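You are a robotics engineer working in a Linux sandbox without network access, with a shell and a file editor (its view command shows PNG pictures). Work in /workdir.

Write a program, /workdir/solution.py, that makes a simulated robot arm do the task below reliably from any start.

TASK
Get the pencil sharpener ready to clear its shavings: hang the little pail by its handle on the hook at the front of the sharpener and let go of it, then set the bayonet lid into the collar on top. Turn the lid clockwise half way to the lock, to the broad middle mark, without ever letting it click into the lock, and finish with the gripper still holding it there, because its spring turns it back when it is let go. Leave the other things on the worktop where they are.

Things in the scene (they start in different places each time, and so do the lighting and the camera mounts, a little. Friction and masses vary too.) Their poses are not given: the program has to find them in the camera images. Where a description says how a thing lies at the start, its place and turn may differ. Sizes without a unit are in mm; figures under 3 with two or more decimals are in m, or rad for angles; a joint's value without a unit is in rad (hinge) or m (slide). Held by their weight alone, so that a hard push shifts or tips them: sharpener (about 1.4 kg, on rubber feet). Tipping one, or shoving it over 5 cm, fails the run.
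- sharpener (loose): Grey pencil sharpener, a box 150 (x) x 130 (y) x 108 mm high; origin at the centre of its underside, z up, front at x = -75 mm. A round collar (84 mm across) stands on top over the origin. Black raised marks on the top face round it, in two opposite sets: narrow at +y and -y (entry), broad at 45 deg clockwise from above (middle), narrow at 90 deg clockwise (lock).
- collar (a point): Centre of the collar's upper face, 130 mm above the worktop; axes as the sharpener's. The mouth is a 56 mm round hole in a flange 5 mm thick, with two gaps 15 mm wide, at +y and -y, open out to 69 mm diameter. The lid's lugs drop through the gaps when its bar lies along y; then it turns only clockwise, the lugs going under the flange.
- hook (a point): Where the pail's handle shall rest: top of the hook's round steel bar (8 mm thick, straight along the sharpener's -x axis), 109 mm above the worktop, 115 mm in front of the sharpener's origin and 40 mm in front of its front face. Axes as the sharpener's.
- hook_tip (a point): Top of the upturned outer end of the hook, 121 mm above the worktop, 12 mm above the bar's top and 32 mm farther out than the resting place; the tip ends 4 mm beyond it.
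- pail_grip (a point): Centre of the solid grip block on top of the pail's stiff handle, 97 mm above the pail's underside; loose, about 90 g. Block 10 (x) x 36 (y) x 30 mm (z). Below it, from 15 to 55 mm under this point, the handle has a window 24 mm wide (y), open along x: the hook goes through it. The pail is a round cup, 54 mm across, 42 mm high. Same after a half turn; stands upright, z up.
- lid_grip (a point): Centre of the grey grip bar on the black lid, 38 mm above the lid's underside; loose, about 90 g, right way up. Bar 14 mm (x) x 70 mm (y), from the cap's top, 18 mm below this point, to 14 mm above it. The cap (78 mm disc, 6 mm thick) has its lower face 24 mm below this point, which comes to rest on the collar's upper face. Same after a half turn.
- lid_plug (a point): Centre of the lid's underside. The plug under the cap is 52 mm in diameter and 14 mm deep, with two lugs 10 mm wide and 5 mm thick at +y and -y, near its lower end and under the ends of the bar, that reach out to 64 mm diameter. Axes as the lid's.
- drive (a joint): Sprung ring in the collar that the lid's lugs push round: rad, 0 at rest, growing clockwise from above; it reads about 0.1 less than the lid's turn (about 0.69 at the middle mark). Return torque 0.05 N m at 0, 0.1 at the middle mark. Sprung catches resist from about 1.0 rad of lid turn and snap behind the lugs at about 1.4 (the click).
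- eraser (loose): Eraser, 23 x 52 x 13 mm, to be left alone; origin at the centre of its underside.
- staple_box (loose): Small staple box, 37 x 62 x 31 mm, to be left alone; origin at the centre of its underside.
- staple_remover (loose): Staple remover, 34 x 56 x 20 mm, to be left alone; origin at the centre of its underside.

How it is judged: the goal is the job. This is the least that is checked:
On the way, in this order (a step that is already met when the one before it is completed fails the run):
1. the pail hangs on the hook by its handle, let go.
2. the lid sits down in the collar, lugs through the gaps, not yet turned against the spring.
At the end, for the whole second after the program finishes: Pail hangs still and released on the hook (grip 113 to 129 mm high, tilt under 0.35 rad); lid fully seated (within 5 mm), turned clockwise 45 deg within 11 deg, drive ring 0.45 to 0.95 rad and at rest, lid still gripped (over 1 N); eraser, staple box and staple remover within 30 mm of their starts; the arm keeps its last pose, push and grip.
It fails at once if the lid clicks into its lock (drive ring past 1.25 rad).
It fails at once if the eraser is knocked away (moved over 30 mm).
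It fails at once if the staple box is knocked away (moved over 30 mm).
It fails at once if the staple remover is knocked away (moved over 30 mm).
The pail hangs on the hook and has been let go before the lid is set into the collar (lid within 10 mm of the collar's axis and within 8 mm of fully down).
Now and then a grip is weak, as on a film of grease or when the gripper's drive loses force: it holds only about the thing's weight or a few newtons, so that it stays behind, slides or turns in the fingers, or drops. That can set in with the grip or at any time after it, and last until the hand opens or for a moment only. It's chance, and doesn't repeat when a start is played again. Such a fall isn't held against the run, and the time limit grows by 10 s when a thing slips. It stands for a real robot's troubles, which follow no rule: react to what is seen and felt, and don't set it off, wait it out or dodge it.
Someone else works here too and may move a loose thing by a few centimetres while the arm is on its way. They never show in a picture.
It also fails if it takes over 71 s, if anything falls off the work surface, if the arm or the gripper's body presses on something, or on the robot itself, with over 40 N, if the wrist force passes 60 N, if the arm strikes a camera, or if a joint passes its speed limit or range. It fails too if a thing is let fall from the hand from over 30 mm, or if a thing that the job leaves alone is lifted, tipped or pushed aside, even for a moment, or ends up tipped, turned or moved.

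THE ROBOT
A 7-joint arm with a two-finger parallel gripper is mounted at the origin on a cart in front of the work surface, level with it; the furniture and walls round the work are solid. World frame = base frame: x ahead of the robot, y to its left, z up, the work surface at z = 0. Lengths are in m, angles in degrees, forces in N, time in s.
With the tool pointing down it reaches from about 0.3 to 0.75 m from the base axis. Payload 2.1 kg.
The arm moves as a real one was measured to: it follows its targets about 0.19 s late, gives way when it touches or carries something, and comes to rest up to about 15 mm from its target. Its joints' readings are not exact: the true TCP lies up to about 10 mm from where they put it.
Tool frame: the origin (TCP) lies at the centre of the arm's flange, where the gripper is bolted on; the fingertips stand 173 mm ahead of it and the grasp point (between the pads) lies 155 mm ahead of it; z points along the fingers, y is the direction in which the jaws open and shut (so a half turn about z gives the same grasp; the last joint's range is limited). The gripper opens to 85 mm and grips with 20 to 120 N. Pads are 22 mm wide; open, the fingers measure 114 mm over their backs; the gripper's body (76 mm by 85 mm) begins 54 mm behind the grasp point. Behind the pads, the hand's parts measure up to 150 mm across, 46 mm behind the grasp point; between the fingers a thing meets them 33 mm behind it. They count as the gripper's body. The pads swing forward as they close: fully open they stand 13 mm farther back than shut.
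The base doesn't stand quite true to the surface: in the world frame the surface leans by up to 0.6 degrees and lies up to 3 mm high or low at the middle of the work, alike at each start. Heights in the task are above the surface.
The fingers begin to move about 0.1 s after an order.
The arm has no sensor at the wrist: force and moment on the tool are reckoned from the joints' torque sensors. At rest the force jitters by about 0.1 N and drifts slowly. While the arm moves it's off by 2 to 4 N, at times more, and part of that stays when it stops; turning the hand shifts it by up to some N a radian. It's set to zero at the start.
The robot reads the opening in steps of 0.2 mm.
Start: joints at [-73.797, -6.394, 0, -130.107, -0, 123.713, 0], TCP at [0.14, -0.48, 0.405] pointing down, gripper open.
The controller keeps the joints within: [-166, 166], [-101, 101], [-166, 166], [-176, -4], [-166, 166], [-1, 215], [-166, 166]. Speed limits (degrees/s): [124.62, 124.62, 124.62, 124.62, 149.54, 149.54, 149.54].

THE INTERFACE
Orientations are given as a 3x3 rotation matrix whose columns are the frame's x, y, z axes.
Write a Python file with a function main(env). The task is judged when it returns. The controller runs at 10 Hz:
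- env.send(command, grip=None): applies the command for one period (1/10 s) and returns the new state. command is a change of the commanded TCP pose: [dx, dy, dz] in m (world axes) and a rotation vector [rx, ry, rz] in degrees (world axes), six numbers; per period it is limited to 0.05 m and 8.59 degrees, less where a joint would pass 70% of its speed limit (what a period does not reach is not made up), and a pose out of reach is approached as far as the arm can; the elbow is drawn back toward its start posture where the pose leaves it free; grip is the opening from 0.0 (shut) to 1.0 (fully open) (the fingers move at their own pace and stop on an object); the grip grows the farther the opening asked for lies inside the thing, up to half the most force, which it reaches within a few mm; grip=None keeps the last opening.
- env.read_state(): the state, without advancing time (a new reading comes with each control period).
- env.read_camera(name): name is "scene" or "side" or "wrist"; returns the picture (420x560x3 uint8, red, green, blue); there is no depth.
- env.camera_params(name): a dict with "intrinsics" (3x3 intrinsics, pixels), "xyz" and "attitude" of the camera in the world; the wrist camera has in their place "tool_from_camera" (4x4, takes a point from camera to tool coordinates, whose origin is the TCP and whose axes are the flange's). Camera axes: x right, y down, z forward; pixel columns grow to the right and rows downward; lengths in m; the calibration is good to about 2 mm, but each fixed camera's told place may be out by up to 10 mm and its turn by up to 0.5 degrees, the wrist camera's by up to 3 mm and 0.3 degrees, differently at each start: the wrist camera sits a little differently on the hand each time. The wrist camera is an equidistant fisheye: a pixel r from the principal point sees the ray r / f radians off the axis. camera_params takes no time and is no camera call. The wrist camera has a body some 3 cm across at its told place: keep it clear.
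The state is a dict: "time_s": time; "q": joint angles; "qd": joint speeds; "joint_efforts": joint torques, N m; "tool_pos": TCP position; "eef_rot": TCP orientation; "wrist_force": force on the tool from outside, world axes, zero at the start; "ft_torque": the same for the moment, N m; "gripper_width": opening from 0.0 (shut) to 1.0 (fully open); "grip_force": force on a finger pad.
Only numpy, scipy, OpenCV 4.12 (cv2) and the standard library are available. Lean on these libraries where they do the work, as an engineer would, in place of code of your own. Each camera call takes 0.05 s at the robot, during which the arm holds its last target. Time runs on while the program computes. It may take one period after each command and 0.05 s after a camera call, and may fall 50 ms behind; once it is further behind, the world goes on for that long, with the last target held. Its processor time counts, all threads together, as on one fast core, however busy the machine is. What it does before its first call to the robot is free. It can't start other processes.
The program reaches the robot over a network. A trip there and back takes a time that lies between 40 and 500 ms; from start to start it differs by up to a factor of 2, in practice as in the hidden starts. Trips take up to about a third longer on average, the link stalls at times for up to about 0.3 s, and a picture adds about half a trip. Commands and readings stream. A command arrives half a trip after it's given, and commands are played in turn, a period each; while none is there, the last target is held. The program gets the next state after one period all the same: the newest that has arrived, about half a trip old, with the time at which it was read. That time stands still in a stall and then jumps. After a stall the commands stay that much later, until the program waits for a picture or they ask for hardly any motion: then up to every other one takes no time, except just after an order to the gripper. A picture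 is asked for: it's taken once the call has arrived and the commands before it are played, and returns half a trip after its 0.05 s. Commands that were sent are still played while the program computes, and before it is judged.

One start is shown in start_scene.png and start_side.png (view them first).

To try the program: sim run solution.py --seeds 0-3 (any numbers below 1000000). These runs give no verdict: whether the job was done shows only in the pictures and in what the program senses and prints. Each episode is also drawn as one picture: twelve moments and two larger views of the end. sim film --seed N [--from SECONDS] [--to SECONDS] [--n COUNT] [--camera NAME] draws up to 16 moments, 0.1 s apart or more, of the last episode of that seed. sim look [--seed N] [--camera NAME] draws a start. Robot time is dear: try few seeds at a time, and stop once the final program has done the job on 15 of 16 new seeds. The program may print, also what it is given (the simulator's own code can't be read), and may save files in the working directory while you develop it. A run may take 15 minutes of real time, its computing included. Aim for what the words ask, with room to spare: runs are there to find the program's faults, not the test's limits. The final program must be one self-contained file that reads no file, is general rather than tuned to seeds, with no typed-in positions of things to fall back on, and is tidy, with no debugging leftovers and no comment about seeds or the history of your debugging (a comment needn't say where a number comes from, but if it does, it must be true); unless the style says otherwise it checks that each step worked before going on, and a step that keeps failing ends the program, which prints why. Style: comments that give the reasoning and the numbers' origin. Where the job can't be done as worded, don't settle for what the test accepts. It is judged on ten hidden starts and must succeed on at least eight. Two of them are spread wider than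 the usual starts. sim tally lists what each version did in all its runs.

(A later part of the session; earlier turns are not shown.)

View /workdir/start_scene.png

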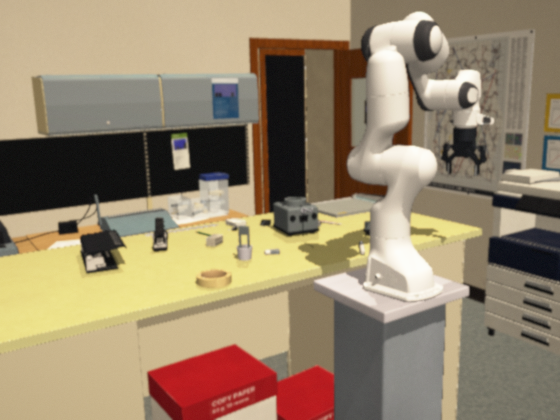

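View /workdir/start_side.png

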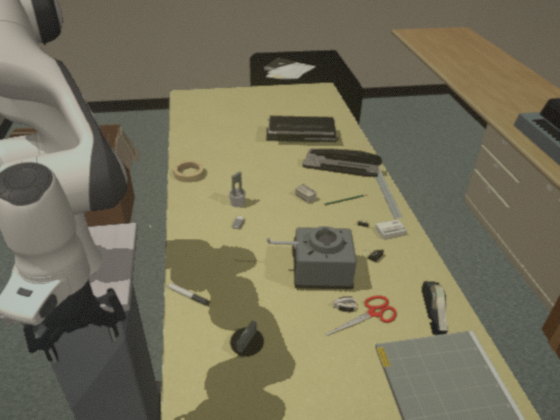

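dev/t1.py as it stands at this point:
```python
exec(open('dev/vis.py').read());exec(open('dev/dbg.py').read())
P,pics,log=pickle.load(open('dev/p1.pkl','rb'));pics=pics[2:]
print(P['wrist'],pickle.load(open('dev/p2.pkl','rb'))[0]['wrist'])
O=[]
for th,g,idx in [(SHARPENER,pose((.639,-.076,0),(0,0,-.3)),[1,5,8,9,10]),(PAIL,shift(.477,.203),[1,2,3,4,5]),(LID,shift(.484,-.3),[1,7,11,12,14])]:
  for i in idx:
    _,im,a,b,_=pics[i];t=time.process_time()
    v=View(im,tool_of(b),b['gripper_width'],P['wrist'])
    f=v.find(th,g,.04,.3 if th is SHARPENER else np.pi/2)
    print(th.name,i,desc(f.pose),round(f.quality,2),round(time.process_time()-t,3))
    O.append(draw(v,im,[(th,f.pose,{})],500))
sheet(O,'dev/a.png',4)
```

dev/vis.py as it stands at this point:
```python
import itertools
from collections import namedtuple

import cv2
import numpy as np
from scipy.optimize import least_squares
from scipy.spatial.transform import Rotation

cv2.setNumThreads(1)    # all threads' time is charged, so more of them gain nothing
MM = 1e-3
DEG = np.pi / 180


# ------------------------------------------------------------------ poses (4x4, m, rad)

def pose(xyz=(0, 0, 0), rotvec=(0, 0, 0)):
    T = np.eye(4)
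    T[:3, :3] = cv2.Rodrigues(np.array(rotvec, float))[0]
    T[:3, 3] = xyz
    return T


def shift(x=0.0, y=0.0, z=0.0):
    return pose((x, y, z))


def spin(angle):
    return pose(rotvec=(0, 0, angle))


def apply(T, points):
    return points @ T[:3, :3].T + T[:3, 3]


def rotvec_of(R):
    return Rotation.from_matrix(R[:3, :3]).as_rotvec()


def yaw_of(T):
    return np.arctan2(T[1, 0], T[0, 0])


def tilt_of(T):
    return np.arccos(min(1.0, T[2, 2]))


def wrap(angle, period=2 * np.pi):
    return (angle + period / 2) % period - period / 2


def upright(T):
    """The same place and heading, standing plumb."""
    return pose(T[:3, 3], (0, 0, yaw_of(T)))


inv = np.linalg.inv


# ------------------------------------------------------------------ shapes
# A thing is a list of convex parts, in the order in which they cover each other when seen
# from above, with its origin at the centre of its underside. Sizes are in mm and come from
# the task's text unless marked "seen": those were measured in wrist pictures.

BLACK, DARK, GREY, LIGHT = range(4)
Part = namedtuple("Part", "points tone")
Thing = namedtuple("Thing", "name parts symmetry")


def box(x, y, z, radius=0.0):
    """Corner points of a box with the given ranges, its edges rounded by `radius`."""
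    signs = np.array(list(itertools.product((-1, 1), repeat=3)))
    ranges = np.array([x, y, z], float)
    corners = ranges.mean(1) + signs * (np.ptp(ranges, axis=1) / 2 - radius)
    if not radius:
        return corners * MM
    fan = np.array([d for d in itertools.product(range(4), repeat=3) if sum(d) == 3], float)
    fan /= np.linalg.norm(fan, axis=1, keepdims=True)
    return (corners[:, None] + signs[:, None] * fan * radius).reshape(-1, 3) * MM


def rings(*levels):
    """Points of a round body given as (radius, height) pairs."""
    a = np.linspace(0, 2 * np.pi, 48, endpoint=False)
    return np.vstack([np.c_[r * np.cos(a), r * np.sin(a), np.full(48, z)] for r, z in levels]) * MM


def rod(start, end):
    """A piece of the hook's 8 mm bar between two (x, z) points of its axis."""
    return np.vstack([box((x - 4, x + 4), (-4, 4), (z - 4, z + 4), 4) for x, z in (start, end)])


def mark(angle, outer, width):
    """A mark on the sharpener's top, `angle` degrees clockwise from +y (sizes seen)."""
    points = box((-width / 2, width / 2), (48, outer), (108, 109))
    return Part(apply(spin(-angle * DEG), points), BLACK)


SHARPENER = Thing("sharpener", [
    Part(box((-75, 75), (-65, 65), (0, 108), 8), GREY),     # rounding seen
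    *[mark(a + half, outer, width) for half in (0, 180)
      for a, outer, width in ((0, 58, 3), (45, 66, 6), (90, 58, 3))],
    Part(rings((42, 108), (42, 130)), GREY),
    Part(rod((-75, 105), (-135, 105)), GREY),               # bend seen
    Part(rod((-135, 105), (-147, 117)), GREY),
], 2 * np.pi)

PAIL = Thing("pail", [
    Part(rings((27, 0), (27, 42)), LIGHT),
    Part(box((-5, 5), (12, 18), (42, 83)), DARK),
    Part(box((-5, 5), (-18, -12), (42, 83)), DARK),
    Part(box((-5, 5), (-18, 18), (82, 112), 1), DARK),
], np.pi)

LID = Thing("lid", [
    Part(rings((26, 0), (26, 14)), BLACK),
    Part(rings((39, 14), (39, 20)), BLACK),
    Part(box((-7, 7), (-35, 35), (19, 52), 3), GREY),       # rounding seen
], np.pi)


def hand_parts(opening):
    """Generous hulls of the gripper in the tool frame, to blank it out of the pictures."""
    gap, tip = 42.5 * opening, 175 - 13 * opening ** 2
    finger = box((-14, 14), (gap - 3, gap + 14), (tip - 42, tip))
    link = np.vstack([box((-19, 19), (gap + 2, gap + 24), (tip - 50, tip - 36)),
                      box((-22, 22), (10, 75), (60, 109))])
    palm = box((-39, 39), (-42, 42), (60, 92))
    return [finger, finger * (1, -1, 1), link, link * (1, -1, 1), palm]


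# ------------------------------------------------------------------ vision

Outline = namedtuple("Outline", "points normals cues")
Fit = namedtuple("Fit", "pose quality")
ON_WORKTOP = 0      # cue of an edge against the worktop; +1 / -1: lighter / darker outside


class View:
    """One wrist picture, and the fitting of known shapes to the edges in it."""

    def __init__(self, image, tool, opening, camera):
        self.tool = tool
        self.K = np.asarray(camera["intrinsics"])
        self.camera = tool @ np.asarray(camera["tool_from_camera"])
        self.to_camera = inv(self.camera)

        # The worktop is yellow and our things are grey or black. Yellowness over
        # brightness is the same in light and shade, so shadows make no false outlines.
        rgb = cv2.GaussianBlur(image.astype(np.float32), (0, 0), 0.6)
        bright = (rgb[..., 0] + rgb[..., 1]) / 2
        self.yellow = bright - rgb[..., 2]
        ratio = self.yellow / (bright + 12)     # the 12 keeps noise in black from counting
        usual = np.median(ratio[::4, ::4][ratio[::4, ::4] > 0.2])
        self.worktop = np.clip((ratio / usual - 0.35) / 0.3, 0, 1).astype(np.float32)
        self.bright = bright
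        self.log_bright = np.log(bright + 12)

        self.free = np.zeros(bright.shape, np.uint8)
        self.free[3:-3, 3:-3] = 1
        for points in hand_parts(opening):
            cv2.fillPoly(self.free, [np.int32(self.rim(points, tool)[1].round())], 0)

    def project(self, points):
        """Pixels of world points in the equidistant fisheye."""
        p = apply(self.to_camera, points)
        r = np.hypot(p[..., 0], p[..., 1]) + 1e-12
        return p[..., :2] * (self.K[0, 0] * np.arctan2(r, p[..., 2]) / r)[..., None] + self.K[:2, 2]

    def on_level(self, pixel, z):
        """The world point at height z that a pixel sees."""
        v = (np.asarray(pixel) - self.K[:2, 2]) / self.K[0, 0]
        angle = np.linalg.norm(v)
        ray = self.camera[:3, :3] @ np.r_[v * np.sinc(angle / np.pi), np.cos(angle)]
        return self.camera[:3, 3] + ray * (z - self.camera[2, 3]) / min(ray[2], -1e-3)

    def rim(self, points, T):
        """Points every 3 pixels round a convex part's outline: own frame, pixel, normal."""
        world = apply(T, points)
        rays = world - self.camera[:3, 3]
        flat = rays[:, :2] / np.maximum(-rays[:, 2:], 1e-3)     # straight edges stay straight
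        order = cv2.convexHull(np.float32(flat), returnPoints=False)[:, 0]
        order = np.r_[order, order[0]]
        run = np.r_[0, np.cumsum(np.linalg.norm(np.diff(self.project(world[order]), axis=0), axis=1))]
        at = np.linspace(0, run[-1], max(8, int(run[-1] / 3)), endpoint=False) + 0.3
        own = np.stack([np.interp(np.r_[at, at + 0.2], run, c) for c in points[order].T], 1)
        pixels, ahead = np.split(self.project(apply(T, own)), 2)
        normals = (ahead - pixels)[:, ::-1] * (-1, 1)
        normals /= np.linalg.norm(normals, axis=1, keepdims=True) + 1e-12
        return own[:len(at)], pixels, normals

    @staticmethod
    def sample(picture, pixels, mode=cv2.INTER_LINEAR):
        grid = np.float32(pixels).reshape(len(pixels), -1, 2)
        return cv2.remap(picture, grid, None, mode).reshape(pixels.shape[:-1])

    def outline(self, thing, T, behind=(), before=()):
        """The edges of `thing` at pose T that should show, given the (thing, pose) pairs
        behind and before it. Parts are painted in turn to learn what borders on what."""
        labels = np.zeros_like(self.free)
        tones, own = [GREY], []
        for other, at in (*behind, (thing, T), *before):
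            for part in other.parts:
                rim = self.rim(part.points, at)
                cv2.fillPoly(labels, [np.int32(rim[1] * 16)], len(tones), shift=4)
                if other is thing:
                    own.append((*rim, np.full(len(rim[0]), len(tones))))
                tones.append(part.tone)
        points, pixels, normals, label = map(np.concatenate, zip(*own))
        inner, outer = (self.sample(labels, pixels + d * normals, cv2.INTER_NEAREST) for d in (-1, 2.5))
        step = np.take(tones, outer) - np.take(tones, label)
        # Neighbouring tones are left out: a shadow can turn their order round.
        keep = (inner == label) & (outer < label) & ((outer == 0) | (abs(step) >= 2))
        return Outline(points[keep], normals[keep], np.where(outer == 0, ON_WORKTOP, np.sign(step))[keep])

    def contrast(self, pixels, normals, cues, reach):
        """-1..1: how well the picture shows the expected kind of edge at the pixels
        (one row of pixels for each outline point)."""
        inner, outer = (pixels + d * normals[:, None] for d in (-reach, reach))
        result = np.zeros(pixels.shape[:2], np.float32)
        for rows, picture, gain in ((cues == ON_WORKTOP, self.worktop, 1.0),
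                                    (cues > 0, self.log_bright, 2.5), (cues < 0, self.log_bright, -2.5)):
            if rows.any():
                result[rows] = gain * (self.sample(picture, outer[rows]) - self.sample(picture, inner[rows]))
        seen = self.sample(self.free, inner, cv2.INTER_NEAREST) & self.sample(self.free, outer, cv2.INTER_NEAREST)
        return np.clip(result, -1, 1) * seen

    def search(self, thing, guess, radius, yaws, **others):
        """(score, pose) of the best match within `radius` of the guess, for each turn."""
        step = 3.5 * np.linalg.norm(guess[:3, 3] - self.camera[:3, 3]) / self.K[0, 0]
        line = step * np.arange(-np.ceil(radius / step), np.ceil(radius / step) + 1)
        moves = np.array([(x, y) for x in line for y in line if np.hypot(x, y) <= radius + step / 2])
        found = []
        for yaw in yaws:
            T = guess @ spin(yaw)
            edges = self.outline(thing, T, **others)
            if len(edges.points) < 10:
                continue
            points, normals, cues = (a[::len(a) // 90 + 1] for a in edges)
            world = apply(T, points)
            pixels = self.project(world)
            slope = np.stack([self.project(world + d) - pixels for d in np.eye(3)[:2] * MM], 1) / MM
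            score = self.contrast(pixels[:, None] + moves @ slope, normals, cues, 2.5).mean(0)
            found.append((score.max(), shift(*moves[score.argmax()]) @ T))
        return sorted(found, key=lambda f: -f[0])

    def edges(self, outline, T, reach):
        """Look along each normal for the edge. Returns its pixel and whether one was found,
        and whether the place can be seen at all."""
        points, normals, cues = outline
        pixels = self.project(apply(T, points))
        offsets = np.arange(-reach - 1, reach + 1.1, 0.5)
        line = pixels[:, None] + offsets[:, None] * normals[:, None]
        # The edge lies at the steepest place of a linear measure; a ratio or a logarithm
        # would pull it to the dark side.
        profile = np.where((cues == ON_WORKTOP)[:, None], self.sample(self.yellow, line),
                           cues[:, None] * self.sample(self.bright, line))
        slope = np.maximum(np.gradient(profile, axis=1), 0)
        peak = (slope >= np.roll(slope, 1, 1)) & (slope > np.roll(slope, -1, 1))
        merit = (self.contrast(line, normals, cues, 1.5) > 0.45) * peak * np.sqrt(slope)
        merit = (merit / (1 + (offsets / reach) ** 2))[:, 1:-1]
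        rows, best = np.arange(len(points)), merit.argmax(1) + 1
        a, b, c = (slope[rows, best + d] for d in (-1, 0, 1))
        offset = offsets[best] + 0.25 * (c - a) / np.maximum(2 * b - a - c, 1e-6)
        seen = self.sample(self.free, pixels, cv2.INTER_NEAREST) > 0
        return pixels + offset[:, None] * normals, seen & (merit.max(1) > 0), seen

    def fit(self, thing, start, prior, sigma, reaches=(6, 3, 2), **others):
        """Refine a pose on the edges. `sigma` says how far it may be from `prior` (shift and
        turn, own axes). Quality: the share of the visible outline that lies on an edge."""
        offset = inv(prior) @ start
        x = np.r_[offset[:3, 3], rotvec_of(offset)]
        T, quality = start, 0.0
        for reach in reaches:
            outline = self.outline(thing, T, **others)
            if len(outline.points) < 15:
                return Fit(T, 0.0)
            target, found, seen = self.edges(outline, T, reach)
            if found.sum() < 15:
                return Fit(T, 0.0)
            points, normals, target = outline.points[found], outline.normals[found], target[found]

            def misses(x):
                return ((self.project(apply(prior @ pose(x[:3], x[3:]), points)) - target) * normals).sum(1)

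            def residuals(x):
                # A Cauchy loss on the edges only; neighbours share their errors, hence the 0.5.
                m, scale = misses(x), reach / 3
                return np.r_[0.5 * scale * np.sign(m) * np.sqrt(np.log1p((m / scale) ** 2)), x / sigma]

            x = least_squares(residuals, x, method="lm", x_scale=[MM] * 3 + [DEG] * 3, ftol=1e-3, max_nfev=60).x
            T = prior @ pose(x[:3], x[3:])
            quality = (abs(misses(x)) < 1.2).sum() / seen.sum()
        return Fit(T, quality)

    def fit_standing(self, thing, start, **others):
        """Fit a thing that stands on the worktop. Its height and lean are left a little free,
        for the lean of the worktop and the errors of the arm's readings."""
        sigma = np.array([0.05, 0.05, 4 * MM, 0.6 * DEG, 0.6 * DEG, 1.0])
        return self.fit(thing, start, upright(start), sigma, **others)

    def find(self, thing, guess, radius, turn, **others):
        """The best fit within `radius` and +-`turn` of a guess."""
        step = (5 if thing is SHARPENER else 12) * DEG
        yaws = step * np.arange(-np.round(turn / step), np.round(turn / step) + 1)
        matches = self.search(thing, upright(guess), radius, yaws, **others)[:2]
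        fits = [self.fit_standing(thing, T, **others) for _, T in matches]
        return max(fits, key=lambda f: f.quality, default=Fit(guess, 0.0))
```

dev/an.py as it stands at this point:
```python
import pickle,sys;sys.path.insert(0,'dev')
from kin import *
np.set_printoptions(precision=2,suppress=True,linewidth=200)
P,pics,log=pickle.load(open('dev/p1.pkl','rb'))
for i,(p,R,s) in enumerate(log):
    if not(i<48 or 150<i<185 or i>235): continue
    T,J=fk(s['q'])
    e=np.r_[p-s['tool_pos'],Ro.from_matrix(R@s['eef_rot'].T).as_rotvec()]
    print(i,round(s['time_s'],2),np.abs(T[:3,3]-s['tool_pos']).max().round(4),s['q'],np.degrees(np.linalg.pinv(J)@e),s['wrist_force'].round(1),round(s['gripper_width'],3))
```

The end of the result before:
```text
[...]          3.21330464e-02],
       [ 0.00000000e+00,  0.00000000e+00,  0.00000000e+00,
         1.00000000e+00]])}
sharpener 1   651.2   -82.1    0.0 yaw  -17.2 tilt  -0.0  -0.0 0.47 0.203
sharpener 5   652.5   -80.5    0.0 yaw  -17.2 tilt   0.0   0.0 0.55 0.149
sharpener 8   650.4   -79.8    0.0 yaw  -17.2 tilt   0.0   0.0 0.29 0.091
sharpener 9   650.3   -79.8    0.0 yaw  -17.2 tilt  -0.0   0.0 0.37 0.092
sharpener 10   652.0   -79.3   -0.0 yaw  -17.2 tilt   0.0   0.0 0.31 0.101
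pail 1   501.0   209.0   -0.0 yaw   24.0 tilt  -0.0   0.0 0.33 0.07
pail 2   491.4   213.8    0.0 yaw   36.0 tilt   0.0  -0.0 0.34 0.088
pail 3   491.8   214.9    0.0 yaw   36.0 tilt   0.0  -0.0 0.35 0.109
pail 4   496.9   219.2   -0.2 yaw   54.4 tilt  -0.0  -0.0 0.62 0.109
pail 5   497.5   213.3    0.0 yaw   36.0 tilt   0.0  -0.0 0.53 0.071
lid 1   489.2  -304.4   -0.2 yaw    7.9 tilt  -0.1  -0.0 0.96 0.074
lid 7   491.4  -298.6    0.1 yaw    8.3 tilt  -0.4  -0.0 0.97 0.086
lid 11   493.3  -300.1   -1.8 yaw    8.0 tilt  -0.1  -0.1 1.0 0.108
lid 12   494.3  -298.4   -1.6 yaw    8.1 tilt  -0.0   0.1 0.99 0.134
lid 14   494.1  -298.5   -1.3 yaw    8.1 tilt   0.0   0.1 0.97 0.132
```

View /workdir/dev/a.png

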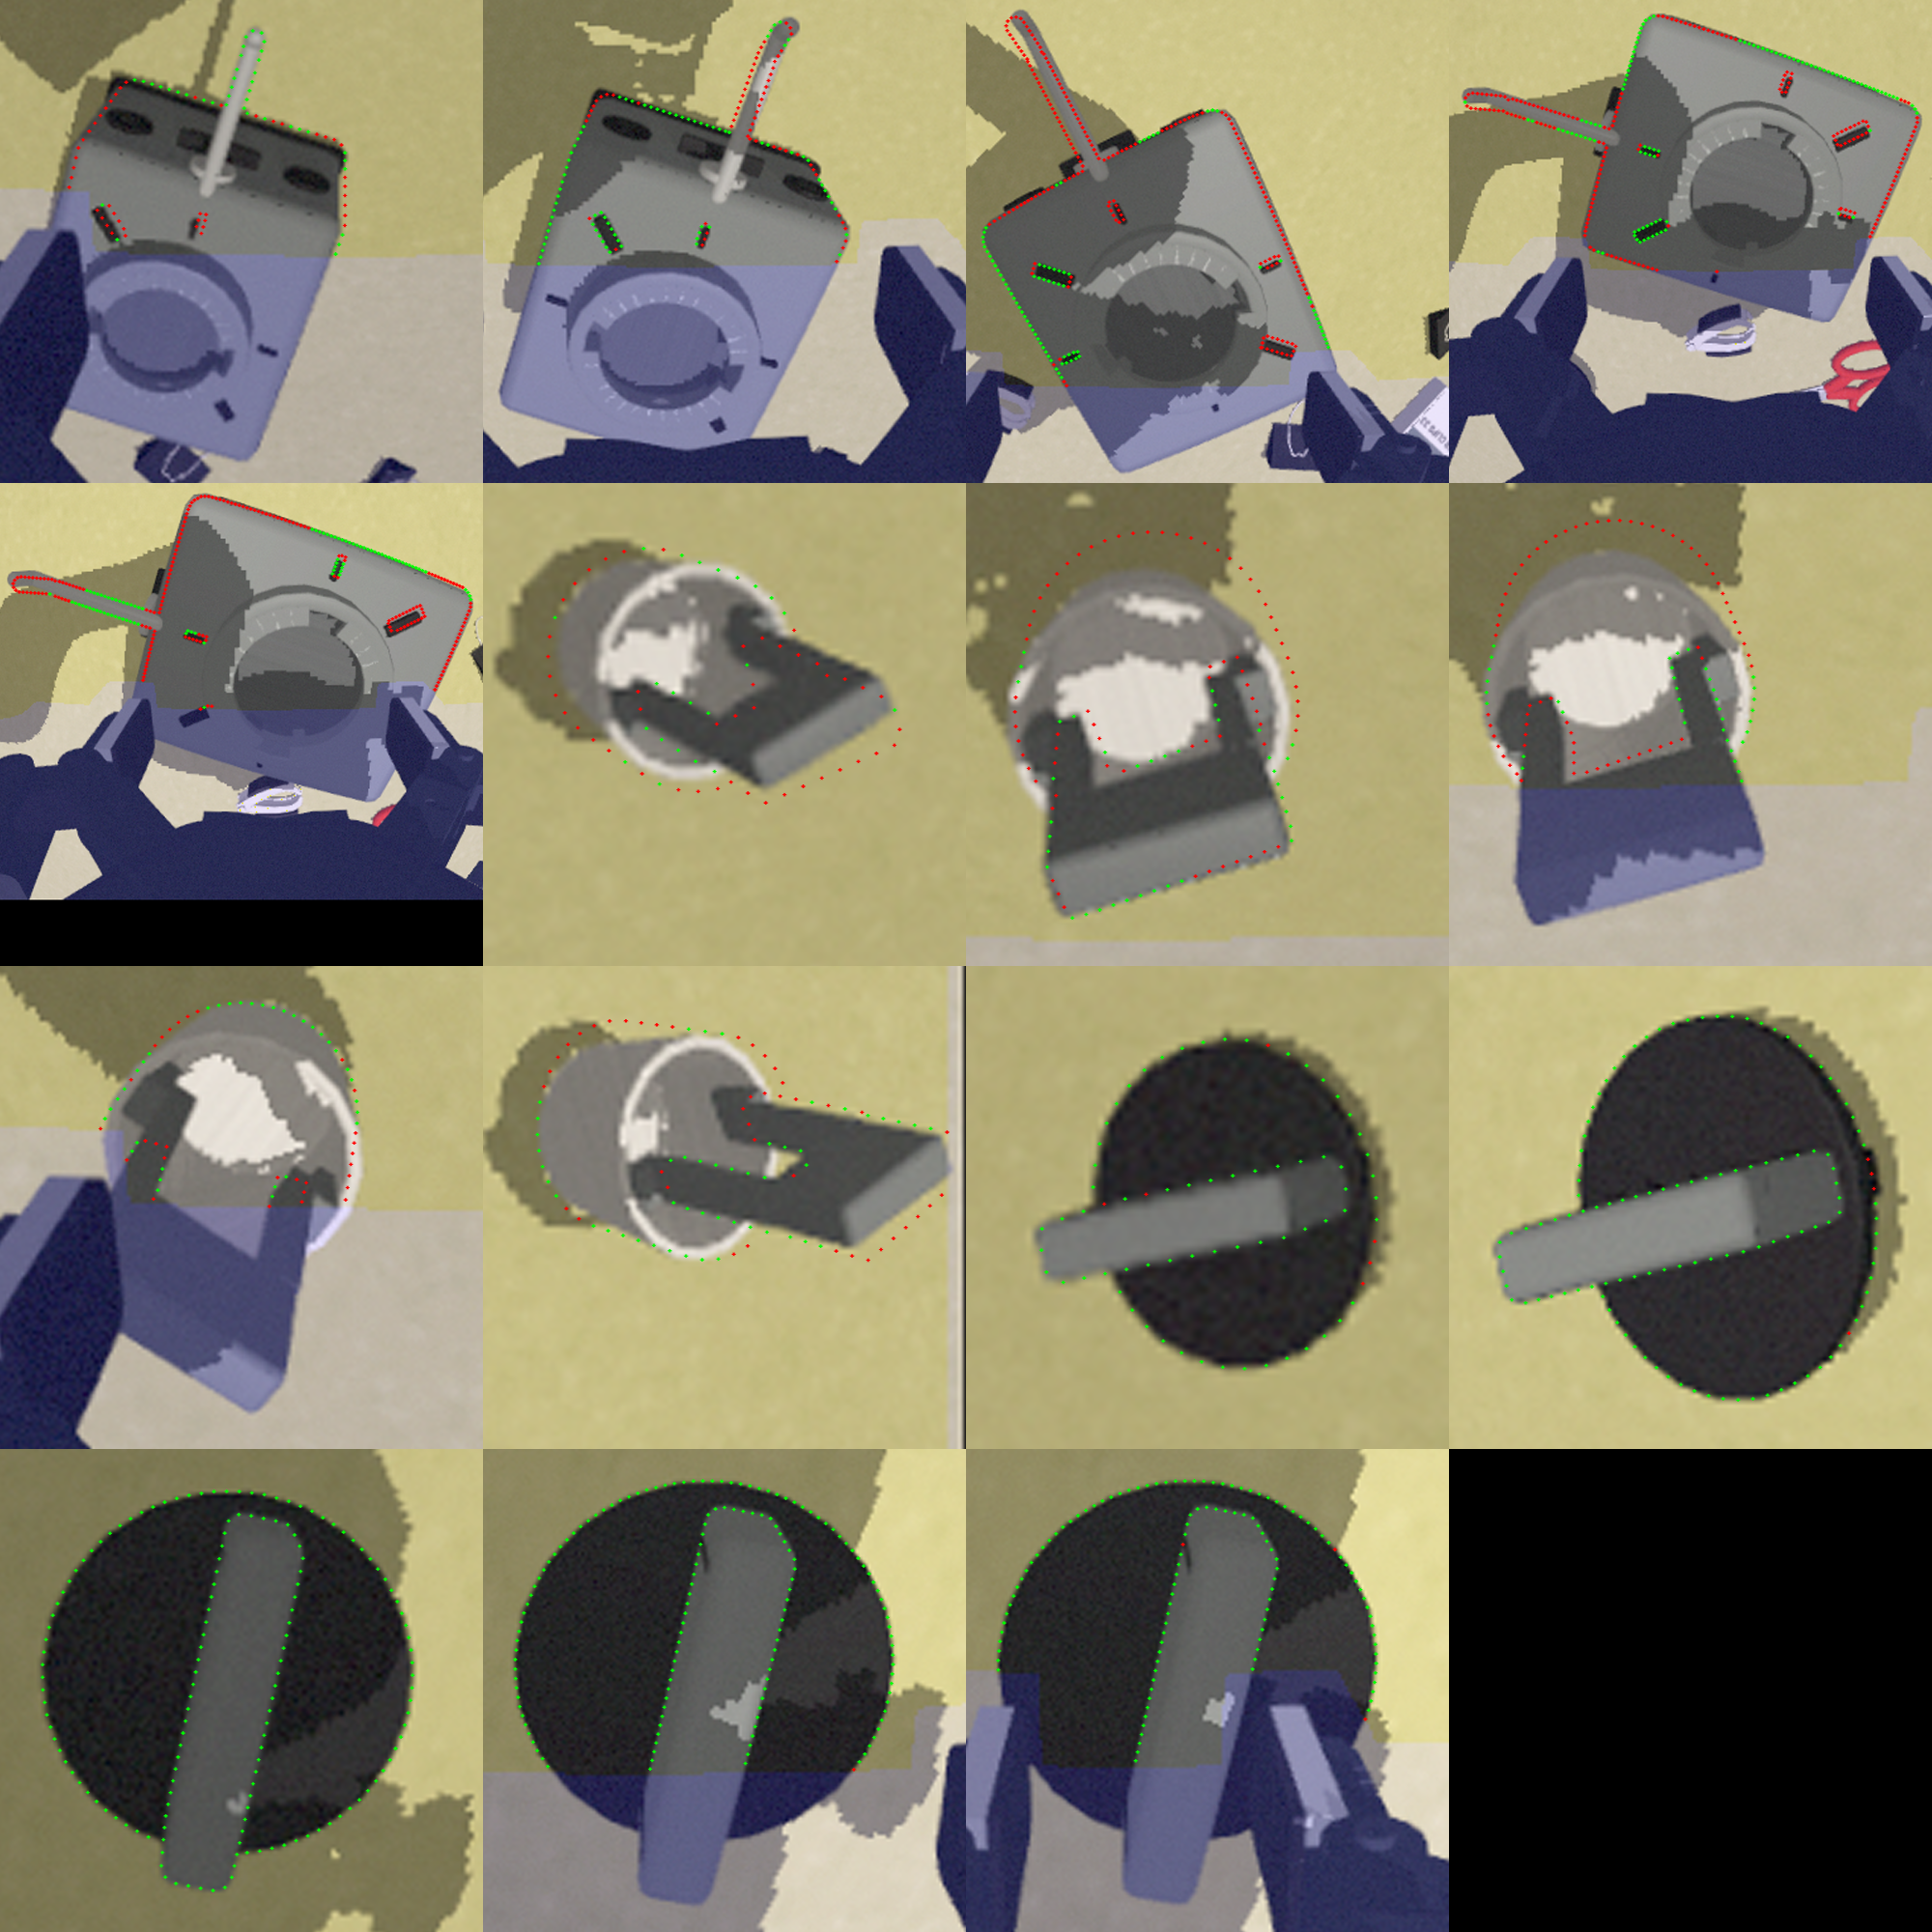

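```bash
cd /workdir; python3 - <<'E'
s=open('dev/vis.py').read()
s=s.replace('''            x = least_squares(residuals, x, method="lm", x_scale=[MM] * 3 + [DEG] * 3, ftol=1e-3, max_nfev=60).x
''','''            unit = np.repeat([MM, DEG], 3)
            x = x + unit * least_squares(lambda d: residuals(x + unit * d), np.zeros(6),
                                         method="lm", x_scale=1.0, ftol=1e-3, max_nfev=60).x
''')
s=s.replace("palm = box((-39, 39), (-42, 42), (60, 92))","palm = box((-23, 23), (-42, 42), (60, 88))")
s=s.replace("rings((27, 0), (27, 42))","rings((23, 0), (27, 42))")
open('dev/vis.py','w').write(s)
E
cat > dev/cal.py <<'E'
exec(open('dev/vis.py').read());exec(open('dev/dbg.py').read())
P,pics,log=pickle.load(open('dev/p1.pkl','rb'));pics=pics[2:]
p2=pickle.load(open('dev/p2.pkl','rb'))[1]
def V(p): return View(p[1],tool_of(p[3]),p[3]['gripper_width'],P['wrist'])
def sharp(r,ri,ro,rb,w,wb,h,bend,hx,hy,top,ri2,base,tx,tz):
    def mk(a,i,o,w): return Part(apply(spin(-a*DEG),box((-w/2,w/2),(i,o),(108,108+h))),BLACK)
    return Thing('s',[Part(box((-hx,hx),(-hy,hy),(0,8),2)*[base,base,1],GREY),Part(box((-hx,hx),(-hy,hy),(4,top),r),GREY),*[mk(a+hf,i,o,ww) for hf in(0,180) for a,i,o,ww in((0,ri,ro,w),(45,ri2,rb,wb),(90,ri,ro,w))],Part(rings((42,108),(42,130)),GREY),Part(rod((-75,105),(-bend,105)),GREY),Part(rod((-bend,105),(-tx,tz)),GREY)],2*np.pi)
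def pail(rb,rt,lx,li,lo,r,bx,by,top):
    return Thing('p',[Part(rings((rb,0),(rt,42)),LIGHT),Part(box((-lx,lx),(li,lo),(42,83)),DARK),Part(box((-lx,lx),(-lo,-li),(42,83)),DARK),Part(box((-bx,bx),(-by,by),(82,top),r),DARK)],np.pi)
def lid(r,bx,by,rad,top):
    return Thing('l',[Part(rings((26,0),(26,14)),BLACK),Part(rings((r,14),(r,20)),BLACK),Part(box((-bx,bx),(-by,by),(17,top),rad),GREY)],np.pi)
def calib(mk,p0,sig,views,poses):
    p=np.array(p0,float)
    for it in range(5):
        th=mk(*p);rows=[];rhs=[];n=len(p);Q=[]
        for k,v in enumerate(views):
            f=v.fit_standing(th,upright(poses[k])*np.array([[1,1,1,1],[1,1,1,1],[1,1,1,0],[1,1,1,1]])) if it<1 else v.fit(th,poses[k],upright(poses[k]),np.array([.05,.05,.006,.012,.012,1]),reaches=(3,2))
            poses[k]=T=f.pose;Q.append(round(f.quality,2))
            ol=v.outline(th,T);tg,fd,_=v.edges(ol,T,3);pts,nr,tg=ol.points[fd],ol.normals[fd],tg[fd]
            px=v.project(apply(T,pts));m=((tg-px)*nr).sum(1);J=np.zeros((len(m),n+6*len(views)))
            for j in range(6):
                d=np.zeros(6);d[j]=1e-4;J[:,n+6*k+j]=((v.project(apply(T@pose(d[:3],d[3:]),pts))-px)*nr).sum(1)*10
            # shape derivative through nearest vertices
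            A=np.vstack([q.points for q in th.parts]);own=[]
            rims=[v.rim(q.points,T) for q in th.parts];allo=np.vstack([r[0] for r in rims]);lab=np.concatenate([[i]*len(r[0]) for i,r in enumerate(rims)])
            pl=lab[np.argmin(((pts[:,None]-allo)**2).sum(2),1)]
            for j in range(n):
                q=p.copy();q[j]+=sig[j]*.2;t2=mk(*q)
                for i in set(pl):
                    if np.allclose(t2.parts[i].points,th.parts[i].points,atol=1e-9): continue
                    r0,r1=rims[i],v.rim(t2.parts[i].points,T);sel=pl==i
                    def sd(r):
                        nn=np.argmin(((px[sel][:,None]-r[1])**2).sum(2)+20*((nr[sel][:,None]-r[2])**2).sum(2),1);return ((r[1][nn]-px[sel])*r[2][nn]).sum(1)
                    J[sel,j]=np.clip(sd(r1)-sd(r0),-1,1)/(sig[j]*.2)
            w=1/np.sqrt(1+(m/.7)**2);rows.append(J*w[:,None]);rhs.append(m*w)
        N=n+6*len(views);pr=np.r_[1/np.array(sig),np.tile([0,0,.15,.1,.1,0],len(views))]
        d=np.linalg.lstsq(np.vstack(rows+[np.diag(pr)]),np.concatenate(rhs+[np.r_[(p0-p)/sig,np.zeros(N-n)]]),rcond=None)[0]
        p+=d[:n];print(p.round(2),Q)
    for T in poses: print(desc(T))
    return mk(*p)
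O=[]
for th,mk,p0,sig,g,idx,extra in [(SHARPENER,sharp,[8,48,58,66,3,6,1,135,75,65,108,48,1,147,117],[3,3,3,3,1,1,.7,4,.3,.3,.2,3,.01,.5,.5],pose((.651,-.08,0),(0,0,-.3)),[5,8,9,10],p2[1:3]),
   (PAIL,pail,[23,27,5,12,18,1,5,18,112],[3,.2,1,.5,.5,1,.2,.2,.2],shift(.49,.213),[1,2,3,4,5],[]),(LID,lid,[39,7,35,3,52],[.1,.3,.3,1,.3],shift(.49,-.3),[7,11,12],[])]:
    ps=[pics[i] for i in idx]+extra;views=[V(p) for p in ps]
    poses=[v.find(th,g if k<len(idx) else shift(.66,0),.03 if k<len(idx) else .1,.4 if th is SHARPENER else 1.57).pose for k,v in enumerate(views)]
    t=calib(mk,p0,sig,views,poses)
    O+=[draw(v,p[1],[(t,T,{})],480) for v,p,T in zip(views,ps,poses)]
sheet(O,'dev/a.png',4)
E
python3 dev/cal.py
```

View /workdir/dev/a.png

```text
[  8.43  46.41  56.31  64.32   2.94   6.07   1.67 135.24  75.22  65.17
 107.96  46.94   0.98 147.34 116.72] [np.float64(0.73), np.float64(0.81), np.float64(0.86), np.float64(0.82), np.float64(0.9), np.float64(0.9)]
[  8.57  46.25  56.09  64.12   2.96   6.07   1.87 135.31  75.21  65.17
 107.93  46.15   0.98 147.32 116.69] [np.float64(0.89), np.float64(0.86), np.float64(0.9), np.float64(0.87), np.float64(0.95), np.float64(0.94)]
[  8.63  46.2   56.01  64.07   2.96   6.05   1.92 135.53  75.21  65.16
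 107.92  46.02   0.98 147.26 116.68] [np.float64(0.88), np.float64(0.87), np.float64(0.91), np.float64(0.88), np.float64(0.94), np.float64(0.94)]
[  8.66  46.19  56.01  64.07   2.97   6.05   1.9  135.85  75.21  65.17
 107.91  45.88   0.98 147.27 116.66] [np.float64(0.88), np.float64(0.87), np.float64(0.92), np.float64(0.88), np.float64(0.94), np.float64(0.94)]
[  8.65  46.14  55.99  64.03   2.96   6.03   1.91 136.05  75.19  65.15
 107.92  45.88   0.98 147.21 116.65] [np.float64(0.89), np.float64(0.85), np.float64(0.92), np.float64(0.88), np.float64(0.94), np.float64(0.95)]
  649.6   -81.1    4.1 yaw  -18.1 tilt   0.1   0.3
  651.1   -79.4    4.8 yaw  -18.3 tilt  -0.5   0.3
  650.5   -80.0    5.0 yaw  -18.3 tilt  -0.2   0.3
  650.7   -79.4    5.2 yaw  -18.2 tilt  -0.4   0.5
  647.5   -13.4    3.7 yaw   13.8 tilt  -0.7   0.3
  647.3   -13.1    3.8 yaw   13.8 tilt  -0.6   0.5
[ 21.89  26.96   4.93  12.    17.93   1.64   4.9   18.09 112.02] [np.float64(0.88), np.float64(0.79), np.float64(0.9), np.float64(0.8), np.float64(0.9)]
[ 21.51  26.96   4.91  12.    17.92   1.6    4.83  18.1  112.  ] [np.float64(0.94), np.float64(0.91), np.float64(0.92), np.float64(0.87), np.float64(0.89)]
[ 21.32  26.91   4.93  11.98  17.89   1.58   4.8   18.09 111.99] [np.float64(0.94), np.float64(0.9), np.float64(0.93), np.float64(0.9), np.float64(0.9)]
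[ 21.29  26.94   5.    12.    17.89   1.54   4.79  18.11 111.99] [np.float64(0.92), np.float64(0.89), np.float64(0.92), np.float64(0.9), np.float64(0.91)]
[ 21.28  26.96   5.    12.01  17.89   1.56   4.8   18.12 111.99] [np.float64(0.92), np.float64(0.89), np.float64(0.92), np.float64(0.92), np.float64(0.91)]
  498.6   206.8   -1.9 yaw   32.1 tilt  -0.2   0.1
  493.9   212.6   -0.2 yaw   31.6 tilt  -0.5   0.5
  493.0   213.9    1.2 yaw   31.4 tilt  -0.6   0.6
  491.5   214.1    1.7 yaw   34.1 tilt  -0.4   0.2
  498.5   210.1   -2.8 yaw   31.5 tilt  -0.4   0.1
[38.98  6.95 35.11  2.76 52.12] [np.float64(0.98), np.float64(1.0), np.float64(0.99)]
[38.98  6.93 35.12  2.63 52.14] [np.float64(0.98), np.float64(1.0), np.float64(1.0)]
[38.98  6.91 35.09  2.46 52.12] [np.float64(0.97), np.float64(1.0), np.float64(0.99)]
[38.99  6.91 35.07  2.38 52.11] [np.float64(0.98), np.float64(1.0), np.float64(0.99)]
[38.99  6.91 35.06  2.31 52.11] [np.float64(0.98), np.float64(1.0), np.float64(0.99)]
  491.5  -298.7    0.1 yaw    8.2 tilt  -0.4  -0.2
  493.4  -300.2   -2.4 yaw    8.0 tilt  -0.1  -0.0
  494.3  -298.4   -1.4 yaw    8.2 tilt  -0.1  -0.1
```

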